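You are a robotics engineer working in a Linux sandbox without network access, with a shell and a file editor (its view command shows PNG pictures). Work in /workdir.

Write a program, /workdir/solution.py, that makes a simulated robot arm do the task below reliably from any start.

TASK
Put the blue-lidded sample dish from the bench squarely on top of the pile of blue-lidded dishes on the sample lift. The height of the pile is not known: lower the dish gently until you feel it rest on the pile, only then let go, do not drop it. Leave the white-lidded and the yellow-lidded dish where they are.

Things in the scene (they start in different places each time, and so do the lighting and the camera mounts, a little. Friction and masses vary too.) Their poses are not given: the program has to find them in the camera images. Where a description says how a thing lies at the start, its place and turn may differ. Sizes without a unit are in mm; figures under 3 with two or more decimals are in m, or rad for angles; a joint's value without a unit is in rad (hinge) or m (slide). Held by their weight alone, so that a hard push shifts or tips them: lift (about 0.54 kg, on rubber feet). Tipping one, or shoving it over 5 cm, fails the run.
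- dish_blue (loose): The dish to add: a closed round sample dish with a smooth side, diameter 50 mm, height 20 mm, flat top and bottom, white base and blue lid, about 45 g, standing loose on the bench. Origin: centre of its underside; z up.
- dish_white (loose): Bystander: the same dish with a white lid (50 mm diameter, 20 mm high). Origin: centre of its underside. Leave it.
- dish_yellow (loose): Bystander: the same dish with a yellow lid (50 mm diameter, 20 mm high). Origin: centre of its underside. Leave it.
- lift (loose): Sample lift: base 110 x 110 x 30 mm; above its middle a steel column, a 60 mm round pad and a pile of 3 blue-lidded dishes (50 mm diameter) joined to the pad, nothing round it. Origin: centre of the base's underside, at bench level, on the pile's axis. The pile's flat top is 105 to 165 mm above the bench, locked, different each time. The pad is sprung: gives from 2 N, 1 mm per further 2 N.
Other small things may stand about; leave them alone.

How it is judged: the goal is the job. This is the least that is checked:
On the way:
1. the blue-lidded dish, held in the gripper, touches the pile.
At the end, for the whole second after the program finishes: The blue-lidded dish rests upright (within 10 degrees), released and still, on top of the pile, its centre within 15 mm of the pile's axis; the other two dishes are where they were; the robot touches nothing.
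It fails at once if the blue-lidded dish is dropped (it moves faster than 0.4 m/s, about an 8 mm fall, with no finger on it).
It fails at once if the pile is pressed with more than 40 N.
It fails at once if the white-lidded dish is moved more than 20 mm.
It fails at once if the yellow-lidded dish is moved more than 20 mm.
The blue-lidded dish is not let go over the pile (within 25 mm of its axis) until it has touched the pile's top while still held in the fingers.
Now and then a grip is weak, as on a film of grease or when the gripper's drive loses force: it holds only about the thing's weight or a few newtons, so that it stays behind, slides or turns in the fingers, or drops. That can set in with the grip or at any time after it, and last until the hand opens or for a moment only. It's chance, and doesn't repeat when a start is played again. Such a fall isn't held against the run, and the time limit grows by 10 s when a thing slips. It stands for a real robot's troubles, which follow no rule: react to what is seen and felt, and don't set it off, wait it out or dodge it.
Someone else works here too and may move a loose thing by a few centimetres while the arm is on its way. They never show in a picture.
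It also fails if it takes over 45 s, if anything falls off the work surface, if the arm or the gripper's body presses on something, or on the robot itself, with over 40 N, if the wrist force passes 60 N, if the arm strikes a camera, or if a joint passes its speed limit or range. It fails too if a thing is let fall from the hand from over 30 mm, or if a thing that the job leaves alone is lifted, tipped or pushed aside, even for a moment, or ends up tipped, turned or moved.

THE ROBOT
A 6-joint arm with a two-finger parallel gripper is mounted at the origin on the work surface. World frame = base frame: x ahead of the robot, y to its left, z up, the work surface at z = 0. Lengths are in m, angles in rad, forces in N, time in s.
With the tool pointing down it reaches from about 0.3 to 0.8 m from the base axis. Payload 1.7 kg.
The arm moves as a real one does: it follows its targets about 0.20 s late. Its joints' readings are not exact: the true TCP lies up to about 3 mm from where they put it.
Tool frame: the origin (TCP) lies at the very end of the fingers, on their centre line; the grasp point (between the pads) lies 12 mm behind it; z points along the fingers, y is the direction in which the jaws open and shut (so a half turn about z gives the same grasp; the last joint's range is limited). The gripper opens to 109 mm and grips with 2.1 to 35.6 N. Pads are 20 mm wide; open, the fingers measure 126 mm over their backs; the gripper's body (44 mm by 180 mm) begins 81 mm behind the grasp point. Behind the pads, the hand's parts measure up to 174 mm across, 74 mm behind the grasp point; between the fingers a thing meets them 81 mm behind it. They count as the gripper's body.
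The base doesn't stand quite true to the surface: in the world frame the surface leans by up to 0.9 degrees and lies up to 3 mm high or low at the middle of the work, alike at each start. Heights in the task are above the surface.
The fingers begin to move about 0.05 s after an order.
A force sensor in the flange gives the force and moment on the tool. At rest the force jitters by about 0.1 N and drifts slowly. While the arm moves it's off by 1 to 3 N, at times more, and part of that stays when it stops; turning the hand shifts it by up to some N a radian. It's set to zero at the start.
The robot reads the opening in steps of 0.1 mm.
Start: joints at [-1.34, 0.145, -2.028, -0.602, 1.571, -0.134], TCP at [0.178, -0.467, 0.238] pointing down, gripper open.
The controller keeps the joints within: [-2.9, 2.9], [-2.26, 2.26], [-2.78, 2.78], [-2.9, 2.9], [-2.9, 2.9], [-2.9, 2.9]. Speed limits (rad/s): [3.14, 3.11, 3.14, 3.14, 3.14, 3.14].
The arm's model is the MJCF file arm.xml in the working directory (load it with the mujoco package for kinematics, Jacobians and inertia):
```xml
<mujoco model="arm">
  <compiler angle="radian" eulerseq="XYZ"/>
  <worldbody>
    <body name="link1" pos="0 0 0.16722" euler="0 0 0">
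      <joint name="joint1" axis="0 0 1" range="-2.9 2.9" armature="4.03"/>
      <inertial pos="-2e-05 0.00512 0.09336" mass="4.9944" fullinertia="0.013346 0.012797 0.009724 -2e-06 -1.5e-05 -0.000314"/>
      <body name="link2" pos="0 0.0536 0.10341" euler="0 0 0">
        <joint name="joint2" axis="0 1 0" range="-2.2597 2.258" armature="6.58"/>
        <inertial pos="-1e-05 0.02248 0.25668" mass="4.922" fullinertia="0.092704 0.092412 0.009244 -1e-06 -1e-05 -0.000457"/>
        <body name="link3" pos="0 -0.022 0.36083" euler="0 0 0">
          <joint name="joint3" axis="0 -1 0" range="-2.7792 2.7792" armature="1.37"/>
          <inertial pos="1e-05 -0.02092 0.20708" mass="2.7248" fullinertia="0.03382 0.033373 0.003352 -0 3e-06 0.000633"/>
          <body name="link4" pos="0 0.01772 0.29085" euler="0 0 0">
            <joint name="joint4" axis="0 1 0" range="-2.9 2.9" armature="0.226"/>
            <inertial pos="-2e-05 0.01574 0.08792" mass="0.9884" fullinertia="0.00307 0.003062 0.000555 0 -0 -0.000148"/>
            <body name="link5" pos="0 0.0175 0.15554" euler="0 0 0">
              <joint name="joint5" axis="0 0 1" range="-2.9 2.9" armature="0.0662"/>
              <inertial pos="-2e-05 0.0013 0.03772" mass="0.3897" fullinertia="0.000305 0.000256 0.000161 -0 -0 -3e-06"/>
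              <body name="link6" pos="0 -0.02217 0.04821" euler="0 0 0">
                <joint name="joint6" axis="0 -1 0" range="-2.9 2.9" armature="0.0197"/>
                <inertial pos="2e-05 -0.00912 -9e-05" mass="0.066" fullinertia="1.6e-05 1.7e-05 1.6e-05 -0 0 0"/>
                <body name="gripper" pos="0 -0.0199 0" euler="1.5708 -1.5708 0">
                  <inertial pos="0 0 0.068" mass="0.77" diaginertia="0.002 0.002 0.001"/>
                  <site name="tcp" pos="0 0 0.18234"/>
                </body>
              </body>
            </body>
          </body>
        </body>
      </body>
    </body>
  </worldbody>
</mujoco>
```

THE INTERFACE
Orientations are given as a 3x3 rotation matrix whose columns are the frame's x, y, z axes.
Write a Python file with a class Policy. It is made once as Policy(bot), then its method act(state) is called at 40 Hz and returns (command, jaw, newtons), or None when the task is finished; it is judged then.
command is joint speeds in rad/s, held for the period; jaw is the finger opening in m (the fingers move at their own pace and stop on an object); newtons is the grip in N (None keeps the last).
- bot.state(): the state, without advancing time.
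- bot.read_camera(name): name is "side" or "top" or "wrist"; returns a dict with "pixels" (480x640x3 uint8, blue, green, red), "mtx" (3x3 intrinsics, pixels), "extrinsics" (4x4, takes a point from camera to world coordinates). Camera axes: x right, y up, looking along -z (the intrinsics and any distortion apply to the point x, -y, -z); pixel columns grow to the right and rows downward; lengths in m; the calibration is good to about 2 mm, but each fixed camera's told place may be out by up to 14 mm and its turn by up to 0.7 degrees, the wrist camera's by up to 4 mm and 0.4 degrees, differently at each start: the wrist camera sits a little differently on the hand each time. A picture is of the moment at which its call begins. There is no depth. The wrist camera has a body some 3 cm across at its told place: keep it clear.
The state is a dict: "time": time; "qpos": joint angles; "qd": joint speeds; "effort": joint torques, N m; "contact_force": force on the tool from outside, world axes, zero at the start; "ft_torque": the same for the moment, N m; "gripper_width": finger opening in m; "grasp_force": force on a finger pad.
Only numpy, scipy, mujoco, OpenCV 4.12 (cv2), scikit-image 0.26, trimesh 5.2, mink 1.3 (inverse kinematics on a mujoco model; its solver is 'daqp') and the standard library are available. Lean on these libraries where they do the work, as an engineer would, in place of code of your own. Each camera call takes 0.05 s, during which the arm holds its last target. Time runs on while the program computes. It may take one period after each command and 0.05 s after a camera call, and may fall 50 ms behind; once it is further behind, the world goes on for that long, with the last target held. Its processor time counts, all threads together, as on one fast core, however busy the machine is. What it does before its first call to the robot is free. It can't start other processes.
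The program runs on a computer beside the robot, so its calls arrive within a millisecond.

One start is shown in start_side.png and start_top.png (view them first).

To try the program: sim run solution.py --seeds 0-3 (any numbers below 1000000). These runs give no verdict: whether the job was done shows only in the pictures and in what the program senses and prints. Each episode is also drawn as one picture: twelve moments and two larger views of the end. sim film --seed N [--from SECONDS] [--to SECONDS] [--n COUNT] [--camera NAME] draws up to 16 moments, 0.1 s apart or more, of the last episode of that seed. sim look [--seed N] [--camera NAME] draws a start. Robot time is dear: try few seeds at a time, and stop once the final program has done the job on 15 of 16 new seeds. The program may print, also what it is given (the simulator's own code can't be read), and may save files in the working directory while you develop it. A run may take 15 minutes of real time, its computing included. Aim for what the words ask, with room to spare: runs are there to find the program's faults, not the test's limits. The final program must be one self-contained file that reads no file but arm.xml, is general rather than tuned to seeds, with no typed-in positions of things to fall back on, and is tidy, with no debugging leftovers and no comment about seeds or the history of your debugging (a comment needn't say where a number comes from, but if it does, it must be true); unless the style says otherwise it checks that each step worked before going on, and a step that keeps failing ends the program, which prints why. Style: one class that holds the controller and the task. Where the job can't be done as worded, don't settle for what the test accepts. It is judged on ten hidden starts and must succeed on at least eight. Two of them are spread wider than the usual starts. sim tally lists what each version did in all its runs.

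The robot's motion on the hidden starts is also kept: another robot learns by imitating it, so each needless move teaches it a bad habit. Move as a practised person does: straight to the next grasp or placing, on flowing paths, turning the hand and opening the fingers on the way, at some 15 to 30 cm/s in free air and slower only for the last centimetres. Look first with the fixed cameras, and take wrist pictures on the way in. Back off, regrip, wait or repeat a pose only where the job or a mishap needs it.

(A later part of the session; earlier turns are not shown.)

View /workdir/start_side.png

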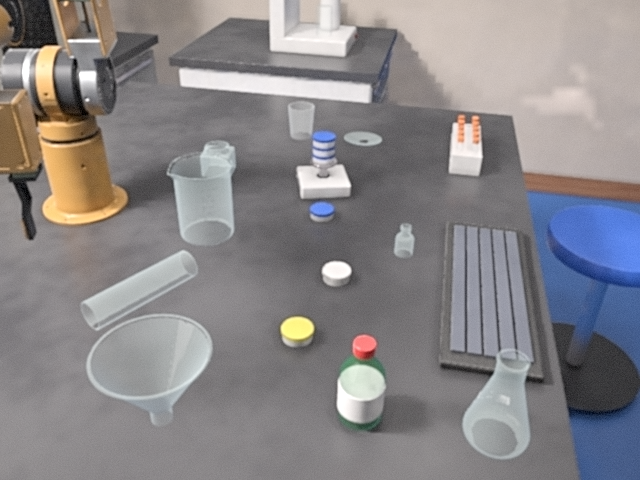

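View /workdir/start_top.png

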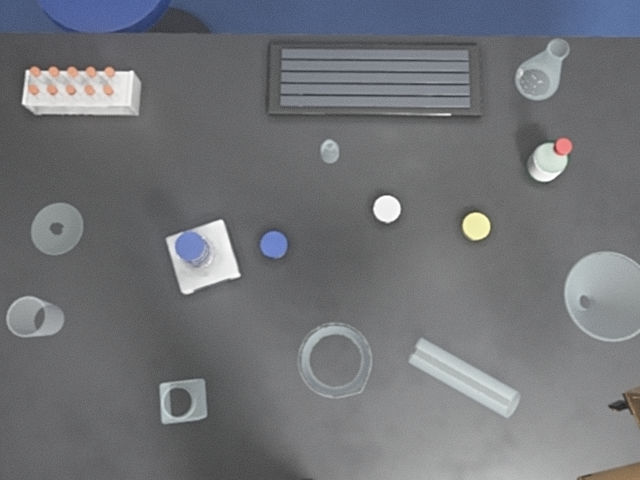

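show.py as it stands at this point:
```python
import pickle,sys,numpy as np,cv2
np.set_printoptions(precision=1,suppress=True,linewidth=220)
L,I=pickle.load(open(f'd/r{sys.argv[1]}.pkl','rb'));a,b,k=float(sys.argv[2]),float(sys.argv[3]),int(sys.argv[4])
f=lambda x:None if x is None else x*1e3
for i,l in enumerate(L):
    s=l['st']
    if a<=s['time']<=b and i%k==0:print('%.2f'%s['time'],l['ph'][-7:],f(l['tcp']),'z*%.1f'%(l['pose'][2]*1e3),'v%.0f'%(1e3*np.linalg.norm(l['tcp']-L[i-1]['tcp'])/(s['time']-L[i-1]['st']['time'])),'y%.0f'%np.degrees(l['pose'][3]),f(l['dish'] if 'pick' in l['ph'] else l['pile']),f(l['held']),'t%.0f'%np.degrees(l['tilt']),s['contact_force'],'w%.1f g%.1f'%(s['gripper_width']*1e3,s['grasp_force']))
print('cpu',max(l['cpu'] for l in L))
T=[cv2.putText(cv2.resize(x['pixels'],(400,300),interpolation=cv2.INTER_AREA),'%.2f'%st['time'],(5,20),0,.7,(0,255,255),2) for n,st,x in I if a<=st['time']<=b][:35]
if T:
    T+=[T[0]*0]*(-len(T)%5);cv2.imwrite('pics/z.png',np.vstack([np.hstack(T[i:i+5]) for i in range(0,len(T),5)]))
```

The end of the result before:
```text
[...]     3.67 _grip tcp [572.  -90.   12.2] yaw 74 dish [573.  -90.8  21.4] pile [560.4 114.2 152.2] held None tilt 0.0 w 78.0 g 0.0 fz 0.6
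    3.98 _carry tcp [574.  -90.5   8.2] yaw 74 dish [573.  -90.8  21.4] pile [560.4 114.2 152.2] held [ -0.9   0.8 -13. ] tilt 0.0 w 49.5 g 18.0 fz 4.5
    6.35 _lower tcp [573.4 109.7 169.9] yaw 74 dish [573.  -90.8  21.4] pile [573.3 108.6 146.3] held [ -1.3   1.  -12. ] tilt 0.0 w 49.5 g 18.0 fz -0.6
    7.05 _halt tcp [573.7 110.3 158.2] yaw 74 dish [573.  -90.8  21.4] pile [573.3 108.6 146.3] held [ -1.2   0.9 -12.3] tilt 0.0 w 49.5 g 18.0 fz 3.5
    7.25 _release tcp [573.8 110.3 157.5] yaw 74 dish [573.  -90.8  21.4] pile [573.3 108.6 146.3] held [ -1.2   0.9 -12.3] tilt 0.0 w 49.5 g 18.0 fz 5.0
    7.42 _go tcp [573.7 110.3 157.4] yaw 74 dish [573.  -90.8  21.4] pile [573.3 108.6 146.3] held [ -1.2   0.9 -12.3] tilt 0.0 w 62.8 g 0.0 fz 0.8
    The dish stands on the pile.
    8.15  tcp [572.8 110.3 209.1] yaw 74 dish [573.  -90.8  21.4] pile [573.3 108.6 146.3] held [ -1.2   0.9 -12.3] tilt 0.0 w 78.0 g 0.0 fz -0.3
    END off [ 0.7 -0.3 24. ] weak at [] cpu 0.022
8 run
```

```bash
cd /workdir; python show.py 87029 3.4 8.7 4 | cut -c1-130;  python show.py 27736 5 7.5 4; python show.py 37406 3.2 6.3 2
```

View /workdir/pics/z.png

```text
3.45 k/_grip [ 543.2 -282.8    8.8] z*6.7 v10 y70 [ 542.8 -282.5   21.6] None t0 [5.9 0.9 0.6] w61.0 g0.0
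3.55 /_carry [ 543.7 -283.     8.3] z*7.4 v15 y70 [589.8 234.5 155.6] [  0.3  -0.5 -13.8] t0 [4.4 1.8 2.9] w49.5 g18.0
3.70 /_carry [ 543.7 -283.1    8.2] z*17.1 v4 y70 [589.8 234.5 155.6] [  0.3  -0.5 -13.8] t0 [5.1 1.6 0.3] w49.7 g11.3
3.85 /_carry [ 543.8 -283.1   11.2] z*37.5 v54 y70 [589.8 234.5 155.6] [  0.3  -0.4 -13.8] t0 [ 4.3  1.5 -0.6] w49.8 g7.2
3.95 /_carry [ 544.6 -282.4   28.8] z*61.4 v438 y70 [589.8 234.5 155.6] [  0.6  -0.4 -14.2] t0 [ 3.4  0.7 -1.8] w49.8 g7.2
4.10 /_carry [ 546.3 -278.7   47. ] z*85.4 v182 y70 [589.8 234.5 155.6] [  0.6  -0.4 -14.2] t0 [ 4.9  0.2 -1.8] w49.8 g7.2
4.25 /_carry [ 547.9 -260.7   73.5] z*109.4 v250 y70 [589.8 234.5 155.6] [  0.5  -0.5 -14.1] t0 [ 4.2  0.7 -2.6] w49.8 g7.2
4.35 /_carry [ 550.7 -233.2  100. ] z*133.4 v815 y70 [589.8 234.5 155.6] [  0.2  -0.5 -13.8] t0 [ 4.2  0.2 -2. ] w49.8 g7.2
4.50 /_carry [ 553.4 -211.6  119.1] z*157.4 v272 y70 [589.8 234.5 155.6] [  0.2  -0.5 -13.8] t0 [ 4.9  1.1 -0.5] w49.8 g7.2
4.65 /_carry [ 556.4 -177.4  146.1] z*180.1 v305 y70 [589.8 234.5 155.6] [  0.2  -0.4 -13.6] t0 [ 6.6  1.5 -0.7] w49.8 g7.2
4.75 /_carry [ 557.6 -143.6  170. ] z*197.7 v834 y70 [589.8 234.5 155.6] [  0.1  -0.3 -13.3] t0 [ 6.  -0.9  0.6] w49.8 g7.2
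4.90 /_carry [ 559.  -120.8  184.9] z*210.4 v252 y70 [589.8 234.5 155.6] [  0.1  -0.3 -13.3] t0 [ 5.8  1.4 -0.3] w49.8 g7.2
5.05 /_carry [562.1 -86.6 202.8] z*218.8 v258 y70 [589.8 234.5 155.6] [  0.1  -0.2 -13.4] t0 [ 5.2  3.3 -1.4] w49.8 g7.2
5.15 /_carry [564.9 -53.6 214.6] z*223.5 v716 y70 [589.8 234.5 155.6] [ -0.1  -0.3 -13.3] t0 [ 4.6  2.7 -0.5] w49.8 g7.2
5.30 /_carry [567.  -31.1 220. ] z*225.8 v214 y70 [589.8 234.5 155.6] [ -0.1  -0.3 -13.3] t0 [ 4.6  1.8 -0.1] w49.8 g7.2
5.45 /_carry [570.    3.1 224.7] z*226.4 v236 y70 [589.8 234.5 155.6] [  0.4  -0.6 -14. ] t0 [ 4.   0.8 -1.8] w49.8 g7.2
5.55 /_carry [573.2  36.  229.6] z*226.8 v693 y70 [589.8 234.5 155.6] [ -0.1  -0.5 -13. ] t0 [ 4.5  1.  -1. ] w49.8 g7.2
5.70 /_carry [575.3  58.6 230.9] z*227.3 v209 y70 [589.8 234.5 155.6] [ -0.1  -0.5 -13. ] t0 [5.5 0.1 1.3] w49.8 g7.2
5.85 /_carry [578.4  92.8 231.4] z*227.7 v234 y70 [589.8 234.5 155.6] [ -0.4  -0.4 -12.6] t0 [ 3.4  1.  -0.8] w49.8 g7.2
5.95 /_carry [581.3 125.6 231.9] z*227.2 v683 y70 [594.2 238.7 151.2] [ -0.2  -0.4 -12.9] t0 [ 4.  -0.3 -1.3] w49.8 g7.2
6.10 /_carry [583.4 147.7 232.1] z*218.8 v202 y70 [594.2 238.7 151.2] [ -0.2  -0.4 -12.9] t0 [ 4.2  1.8 -0.1] w49.8 g7.2
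6.25 /_carry [586.6 177.7 227.5] z*211.5 v199 y70 [594.7 237.8 152.2] [ -0.4  -0.3 -12.3] t0 [4.  1.8 0.3] w49.8 g7.2
6.35 /_carry [588.  200.  216.1] z*207.6 v478 y70 [595.3 237.5 152.3] [ -0.3  -0.4 -12.4] t0 [ 2.8  0.3 -0.5] w49.8 g7.2
6.50 /_carry [590.2 211.8 211.1] z*205.8 v111 y70 [595.3 237.5 152.3] [ -0.3  -0.4 -12.4] t0 [ 4.4  1.8 -0.8] w49.8 g7.2
6.65 /_carry [593.3 224.2 207.8] z*197.3 v74 y70 [595.6 237.1 152.3] [ -0.4  -0.3 -12.3] t0 [ 4.7  0.8 -0.1] w49.8 g7.2
6.75 /_carry [595.6 231.8 202.8] z*186.5 v198 y70 [595.7 237.4 152.1] [ -0.4  -0.4 -12.2] t0 [4.2 1.3 0.5] w49.8 g7.2
6.90 /_carry [597.2 234.8 196.2] z*178.5 v68 y70 [595.7 237.4 152.1] [ -0.4  -0.4 -12.2] t0 [ 5.5  1.6 -0.1] w49.8 g7.2
7.05 /_carry [597.8 236.8 185.7] z*172.7 v80 y70 [595.7 237.4 152.1] [ -0.4  -0.3 -12.3] t0 [4.8 1.5 0.3] w49.8 g7.2
7.15 /_carry [597.1 237.4 177.2] z*169.2 v145 y70 [595.7 237.4 152.1] [ -0.4  -0.3 -12.4] t0 [ 5.   0.5 -0.3] w49.8 g7.2
7.30 /_lower [596.9 237.6 173.3] z*167.4 v33 y70 [595.7 237.4 152.1] [ -0.4  -0.3 -12.4] t0 [5.9 1.2 0.3] w49.8 g7.2
7.45 /_lower [596.8 237.7 170. ] z*165.7 v18 y70 [595.7 237.4 152.1] [ -0.4  -0.3 -12.3] t0 [ 4.3  1.3 -0.3] w49.8 g7.2
7.55 /_lower [596.8 237.8 167.9] z*164.0 v41 y70 [595.7 237.4 152.1] [ -0.5  -0.2 -12.2] t0 [4.6 1.3 0.1] w49.8 g7.2
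7.70 /_lower [596.7 237.8 166.4] z*162.3 v14 y70 [595.7 237.4 152.1] [ -0.5  -0.2 -12.2] t0 [ 4.9  1.3 -0.4] w49.8 g7.2
7.85 /_lower [596.6 237.9 164.3] z*160.6 v15 y70 [595.7 237.4 152.1] [ -0.6  -0.3 -12.1] t0 [ 5.3  1.4 -0.2] w49.8 g7.2
7.95 /_lower [596.7 237.9 162.4] z*158.9 v38 y70 [595.7 237.4 152.1] [ -0.4  -0.4 -12.5] t0 [ 4.8  2.4 -0.2] w49.8 g7.2
8.10 /_lower [596.7 237.9 161. ] z*157.2 v12 y70 [595.7 237.4 152.1] [ -0.4  -0.4 -12.5] t0 [4.6 1.2 0.2] w49.8 g7.2
8.25 /_lower [596.9 238.  159.4] z*155.5 v14 y70 [595.7 237.4 152.1] [ -1.1  -0.2 -12. ] t0 [5.1 1.9 1.3] w49.8 g7.2
8.35 release [596.8 238.  157.5] z*157.5 v40 y70 [595.7 237.4 152.1] [ -0.5  -0.3 -15.3] t0 [4.7 1.8 1. ] w49.8 g7.2
8.50 release [596.7 237.9 156.3] z*157.5 v9 y70 [595.7 237.4 152.1] [ -0.5  -0.3 -15.3] t0 [ 4.3  1.6 -0.2] w53.0 g0.0
8.60 ase/_go [596.7 237.9 156.3] z*159.6 v1 y70 [595.7 237.4 152.1] [ -0.5  -0.3 -15.3] t0 [4.7 1.2 0.2] w66.7 g0.0
8.70 ase/_go [596.7 237.9 156.3] z*172.2 v2 y70 [595.7 237.4 152.1] [ -0.5  -0.3 -15.3] t0 [5.1 1.5 0.2] w76.5 g0.0
cpu 0.05700659600000002
5.05 /_carry [568.5 -15.6 137.6] z*174.4 v87 y74 [560.4 114.2 152.2] [ -1.2   0.8 -12.7] t0 [ 0.   0.4 -0.6] w49.5 g18.0
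5.15 /_carry [568.4   0.5 156. ] z*192.8 v232 y74 [560.4 114.2 152.2] [ -1.2   0.8 -12.7] t0 [0.8 2.7 0.9] w49.5 g18.0
5.30 /_carry [566.8  29.1 180.5] z*203.2 v243 y74 [572.1 112.2 152.5] [ -1.4   0.9 -12.2] t0 [0.6 1.7 0.4] w49.5 g18.0
5.45 /_carry [566.6  56.9 197.3] z*204.5 v70 y74 [572.8 110.5 145.9] [ -1.5   1.  -11.9] t0 [ 1.4  2.4 -0.2] w49.5 g18.0
5.55 /_carry [567.4  72.8 202.8] z*201.3 v148 y74 [572.8 110.5 145.9] [ -1.5   1.  -11.9] t0 [1.7 2.9 0.1] w49.5 g18.0
5.70 /_carry [569.7  91.2 205.8] z*197.6 v99 y74 [572.9 109.9 145.9] [ -1.6   1.1 -11.7] t0 [ 0.5  0.6 -0.4] w49.5 g18.0
5.85 /_carry [570.  101.8 199.8] z*186.2 v30 y74 [573.3 108.6 146.3] [ -1.2   0.8 -12.5] t0 [1.5 0.8 0.7] w49.5 g18.0
5.95 /_carry [571.1 106.  194.2] z*176.7 v62 y74 [573.3 108.6 146.3] [ -1.2   0.8 -12.5] t0 [ 1.6  1.7 -0.2] w49.5 g18.0
6.10 /_carry [574.1 108.7 184.8] z*169.8 v86 y74 [573.3 108.6 146.3] [ -1.1   0.9 -12.2] t0 [0.4 1.6 0.6] w49.5 g18.0
6.25 /_carry [573.5 109.4 174.6] z*165.1 v19 y74 [573.3 108.6 146.3] [ -1.3   1.  -12. ] t0 [ 1.3  1.8 -0.6] w49.5 g18.0
6.35 /_lower [573.4 109.7 169.9] z*162.7 v39 y74 [573.3 108.6 146.3] [ -1.3   1.  -12. ] t0 [ 1.1  1.1 -0.6] w49.5 g18.0
6.50 /_lower [573.4 110.  165.6] z*161.0 v23 y74 [573.3 108.6 146.3] [ -1.4   1.  -11.8] t0 [ 0.5  2.3 -0.4] w49.5 g18.0
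6.65 /_lower [573.4 110.2 163.2] z*159.3 v5 y74 [573.3 108.6 146.3] [ -1.4   1.  -11.8] t0 [0.9 2.7 0.1] w49.5 g18.0
6.75 /_lower [573.4 110.3 161.8] z*157.6 v13 y74 [573.3 108.6 146.3] [ -1.4   1.  -11.8] t0 [0.8 2.5 0.2] w49.5 g18.0
6.90 /_lower [573.3 110.3 159.7] z*155.9 v15 y74 [573.3 108.6 146.3] [ -1.3   1.  -12.1] t0 [1.5 1.9 0. ] w49.5 g18.0
7.05 r/_halt [573.7 110.3 158.2] z*157.2 v3 y74 [573.3 108.6 146.3] [ -1.2   0.9 -12.3] t0 [-0.2  2.8  3.5] w49.5 g18.0
7.15 r/_halt [573.8 110.3 157.5] z*157.2 v3 y74 [573.3 108.6 146.3] [ -1.2   0.9 -12.3] t0 [0.3 2.5 4.6] w49.5 g18.0
7.25 release [573.8 110.3 157.5] z*157.2 v0 y74 [573.3 108.6 146.3] [ -1.2   0.9 -12.3] t0 [-0.   2.6  5. ] w49.5 g18.0
7.35 release [573.7 110.3 157.3] z*157.2 v2 y74 [573.3 108.6 146.3] [ -1.2   0.9 -12.3] t0 [ 1.   2.3 -0.2] w52.9 g0.0
7.45 ase/_go [573.7 110.3 157.4] z*159.3 v2 y74 [573.3 108.6 146.3] [ -1.2   0.9 -12.3] t0 [0.9 2.4 0.7] w66.6 g0.0
cpu 0.05954238199999995
3.20 k/_grip [ 479.  -157.9   15.6] z*11.9 v21 y67 [ 479.  -157.8   26.5] None t0 [-3.4 -3.1  0.8] w76.9 g0.0
3.25 k/_grip [ 479.2 -158.    14.7] z*11.7 v17 y67 [ 479.  -157.8   26.5] None t0 [-3.7 -3.4  0.5] w71.6 g0.0
3.30 k/_grip [ 479.4 -158.    14. ] z*11.6 v13 y67 [ 479.  -157.8   26.5] None t0 [-3.6 -4.   0.3] w64.8 g0.0
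3.35 k/_grip [ 479.5 -158.1   13.5] z*11.6 v10 y67 [ 479.  -157.8   26.5] None t0 [-3.5 -3.7  0.3] w57.1 g0.0
3.40 k/_grip [ 479.5 -158.1   13.1] z*11.5 v7 y67 [ 479.  -157.8   26.5] None t0 [-3.3 -3.8  1.2] w49.5 g10.8
3.50 /_carry [ 480.  -158.3   13.1] z*13.6 v1 y67 [535.3 177.1 117. ] [  0.1   0.7 -13.7] t0 [-4.5 -3.5  4.2] w49.4 g18.0
3.55 /_carry [ 480.1 -158.3   13.1] z*18.5 v1 y67 [535.3 177.1 117. ] [  0.1   0.7 -13.7] t0 [-4.6 -3.6  4.6] w49.4 g18.0
3.60 /_carry [ 480.1 -158.3   13.1] z*26.2 v3 y67 [535.3 177.1 117. ] [  0.1   0.7 -13.7] t0 [-3.5 -4.   0.5] w49.8 g4.4
3.70 /_carry [ 479.9 -158.2   14.9] z*36.5 v12 y67 [535.3 177.1 117. ] [  0.2   0.7 -13.8] t0 [-4.4 -3.4 -1.2] w49.8 g2.4
3.75 /_carry [ 480.1 -158.3   18.2] z*48.3 v76 y67 [535.3 177.1 117. ] [  0.2   0.7 -13.8] t0 [-4.4 -4.5 -1.1] w49.7 g2.4
3.80 h/_halt [ 480.6 -158.6   23.1] z*59.6 v107 y67 [535.3 177.1 117. ] None t0 [-3.9 -3.4 -0.9] w43.7 g0.0
3.85 h/_halt [ 481.2 -158.2   29.7] z*68.4 v141 y67 [535.3 177.1 117. ] None t0 [-4.5 -3.4 -1.8] w28.0 g0.0
3.90 h/_halt [ 481.7 -156.8   38. ] z*74.5 v178 y67 [535.3 177.1 117. ] None t0 [-4.  -3.3 -0.9] w31.0 g0.0
3.95 h/_halt [ 482.6 -154.6   47.7] z*78.1 v204 y67 [535.3 177.1 117. ] None t0 [-2.5 -3.4 -1.2] w37.5 g0.0
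4.00 h/_halt [ 483.9 -152.1   57.6] z*79.1 v204 y67 [535.3 177.1 117. ] None t0 [-4.2 -3.4  0.5] w45.0 g0.0
4.05 h/_halt [ 485.  -149.7   66.4] z*79.1 v175 y67 [535.3 177.1 117. ] None t0 [-4.2 -3.7  0.8] w52.6 g0.0
4.10 h/_halt [ 485.8 -147.7   73.1] z*79.1 v130 y67 [535.3 177.1 117. ] None t0 [-4.  -4.2  0.5] w60.5 g0.0
4.15 h/_halt [ 486.1 -146.2   77.4] z*79.1 v79 y67 [535.3 177.1 117. ] None t0 [-3.2 -3.7 -0.1] w68.2 g0.0
4.20 _pick [ 484.7 -144.1   79.6] z*79.8 v87 y67 [ 481.4 -158.9   26.3] None t0 [-3.  -3.5  0.1] w74.4 g0.0
4.30 _pick [ 483.7 -143.4   79.2] z*83.3 v25 y67 [ 481.4 -158.9   26.3] None t0 [-4.  -3.4  0.3] w77.5 g0.0
4.35 _pick [ 482.9 -142.9   78.8] z*89.6 v20 y67 [ 481.4 -158.9   26.3] None t0 [-3.8 -3.2 -0. ] w77.8 g0.0
4.40 _pick [ 481.3 -142.1   80.2] z*97.3 v81 y67 [ 481.4 -158.9   26.2] None t0 [-3.4 -3.2 -0.7] w77.9 g0.0
4.50 _pick [ 480.6 -141.7   83.2] z*102.4 v70 y67 [ 481.4 -158.9   26.2] None t0 [-3.6 -4.6 -0.8] w78.0 g0.0
4.55 _pick [ 480.2 -141.5   87.2] z*104.7 v81 y68 [ 481.4 -158.9   26.2] None t0 [-4.6 -3.6  0. ] w78.0 g0.0
4.60 _pick [ 480.4 -141.6   96. ] z*104.3 v275 y68 [ 481.4 -158.8   26.3] None t0 [-4.7 -4.4  0.1] w78.0 g0.0
4.70 _pick [ 481.6 -142.2  100.4] z*101.1 v86 y68 [ 481.4 -158.8   26.3] None t0 [-4.3 -3.7  0.8] w78.0 g0.0
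4.75 _pick [ 482.5 -143.   103.3] z*95.2 v56 y68 [ 481.4 -158.8   26.3] None t0 [-4.1 -3.8  0.8] w78.0 g0.0
4.80 _pick [ 482.8 -146.5  103.9] z*86.4 v113 y68 [ 481.2 -158.7   26.3] None t0 [-3.3 -3.4  0.5] w78.0 g0.0
4.90 _pick [ 482.  -148.5  101.1] z*75.1 v75 y68 [ 481.2 -158.7   26.3] None t0 [-4.  -2.7 -0.3] w78.0 g0.0
4.95 _pick [ 482.  -150.8   97.6] z*64.5 v85 y68 [ 481.2 -158.7   26.3] None t0 [-4.3 -3.2  0.8] w78.0 g0.0
5.00 _pick [ 483.4 -155.1   86.4] z*55.3 v388 y68 [ 481.2 -158.8   26.2] None t0 [-3.5 -3.4  1.1] w78.0 g0.0
5.10 _pick [ 483.6 -156.5   78.4] z*47.5 v165 y68 [ 481.2 -158.8   26.2] None t0 [-2.4 -5.1 -0.4] w78.0 g0.0
5.15 _pick [ 483.4 -157.3   70.9] z*40.9 v146 y68 [ 481.2 -158.8   26.2] None t0 [-3.1 -3.4 -0.8] w78.0 g0.0
5.20 _pick [ 484.1 -158.8   58. ] z*35.1 v383 y68 [ 481.5 -159.    26.3] None t0 [-4.6 -4.  -0. ] w78.0 g0.0
5.30 _pick [ 484.  -159.1   51.7] z*30.3 v126 y68 [ 481.5 -159.    26.3] None t0 [-3.7 -3.4 -0.7] w78.0 g0.0
5.35 _pick [ 483.5 -159.1   46. ] z*26.1 v107 y68 [ 481.5 -159.    26.3] None t0 [-3.4 -3.5 -0.6] w78.0 g0.0
5.40 _pick [ 483.3 -159.3   37.1] z*22.5 v260 y68 [ 481.7 -159.    26.5] None t0 [-3.2 -4.2  0.2] w78.0 g0.0
5.50 _pick [ 483.1 -159.3   33. ] z*19.5 v80 y68 [ 481.7 -159.    26.5] None t0 [-3.4 -3.9  1.3] w78.0 g0.0
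5.55 _pick [ 482.9 -159.3   29.6] z*16.9 v65 y68 [ 481.7 -159.    26.5] None t0 [-3.7 -4.3  1.5] w78.0 g0.0
5.60 _pick [ 482.7 -159.3   24. ] z*15.0 v163 y68 [ 481.9 -159.1   26.5] None t0 [-3.9 -4.   0.7] w78.0 g0.0
5.70 _pick [ 482.4 -159.2   21.4] z*13.7 v53 y68 [ 481.9 -159.1   26.5] None t0 [-4.3 -3.   0.6] w78.0 g0.0
5.75 _pick [ 482.  -159.1   19.1] z*12.8 v43 y68 [ 481.9 -159.1   26.5] None t0 [-4.8 -3.2  0.7] w78.0 g0.0
5.80 k/_grip [ 481.7 -158.9   15.9] z*12.3 v92 y68 [ 481.9 -159.2   26.5] None t0 [-4.8 -3.9  0.3] w78.0 g0.0
5.90 k/_grip [ 481.5 -158.9   14.7] z*12.0 v23 y68 [ 481.9 -159.2   26.5] None t0 [-3.5 -3.5  0. ] w78.0 g0.0
5.95 k/_grip [ 481.3 -158.8   13.8] z*11.8 v16 y68 [ 481.9 -159.2   26.5] None t0 [-3.6 -3.3  0.1] w74.6 g0.0
6.00 k/_grip [ 481.3 -158.8   13.2] z*11.7 v11 y68 [ 481.9 -159.2   26.5] None t0 [-3.8 -3.4 -0. ] w68.2 g0.0
6.05 k/_grip [ 481.3 -158.8   12.8] z*11.6 v8 y68 [ 481.9 -159.2   26.5] None t0 [-4.  -3.3  0.3] w61.0 g0.0
6.10 k/_grip [ 481.5 -159.    12.6] z*11.6 v8 y68 [ 481.9 -159.2   26.5] None t0 [-4.2 -3.5  0.5] w53.3 g0.0
6.15 /_carry [ 482.2 -159.3   12.6] z*12.3 v20 y68 [535.3 177.1 117. ] [  0.2   0.8 -14.4] t0 [-4.3 -3.   1.4] w49.4 g18.0
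6.25 /_carry [ 482.4 -159.4   12.6] z*15.7 v4 y68 [535.3 177.1 117. ] [  0.2   0.8 -14.4] t0 [-4.2 -3.1  2.2] w49.4 g18.0
6.30 /_carry [ 482.4 -159.4   12.6] z*22.0 v1 y68 [535.3 177.1 117. ] [  0.2   0.8 -14.4] t0 [-4.1 -3.1  1. ] w49.4 g18.0
cpu 0.05849748399999999
```

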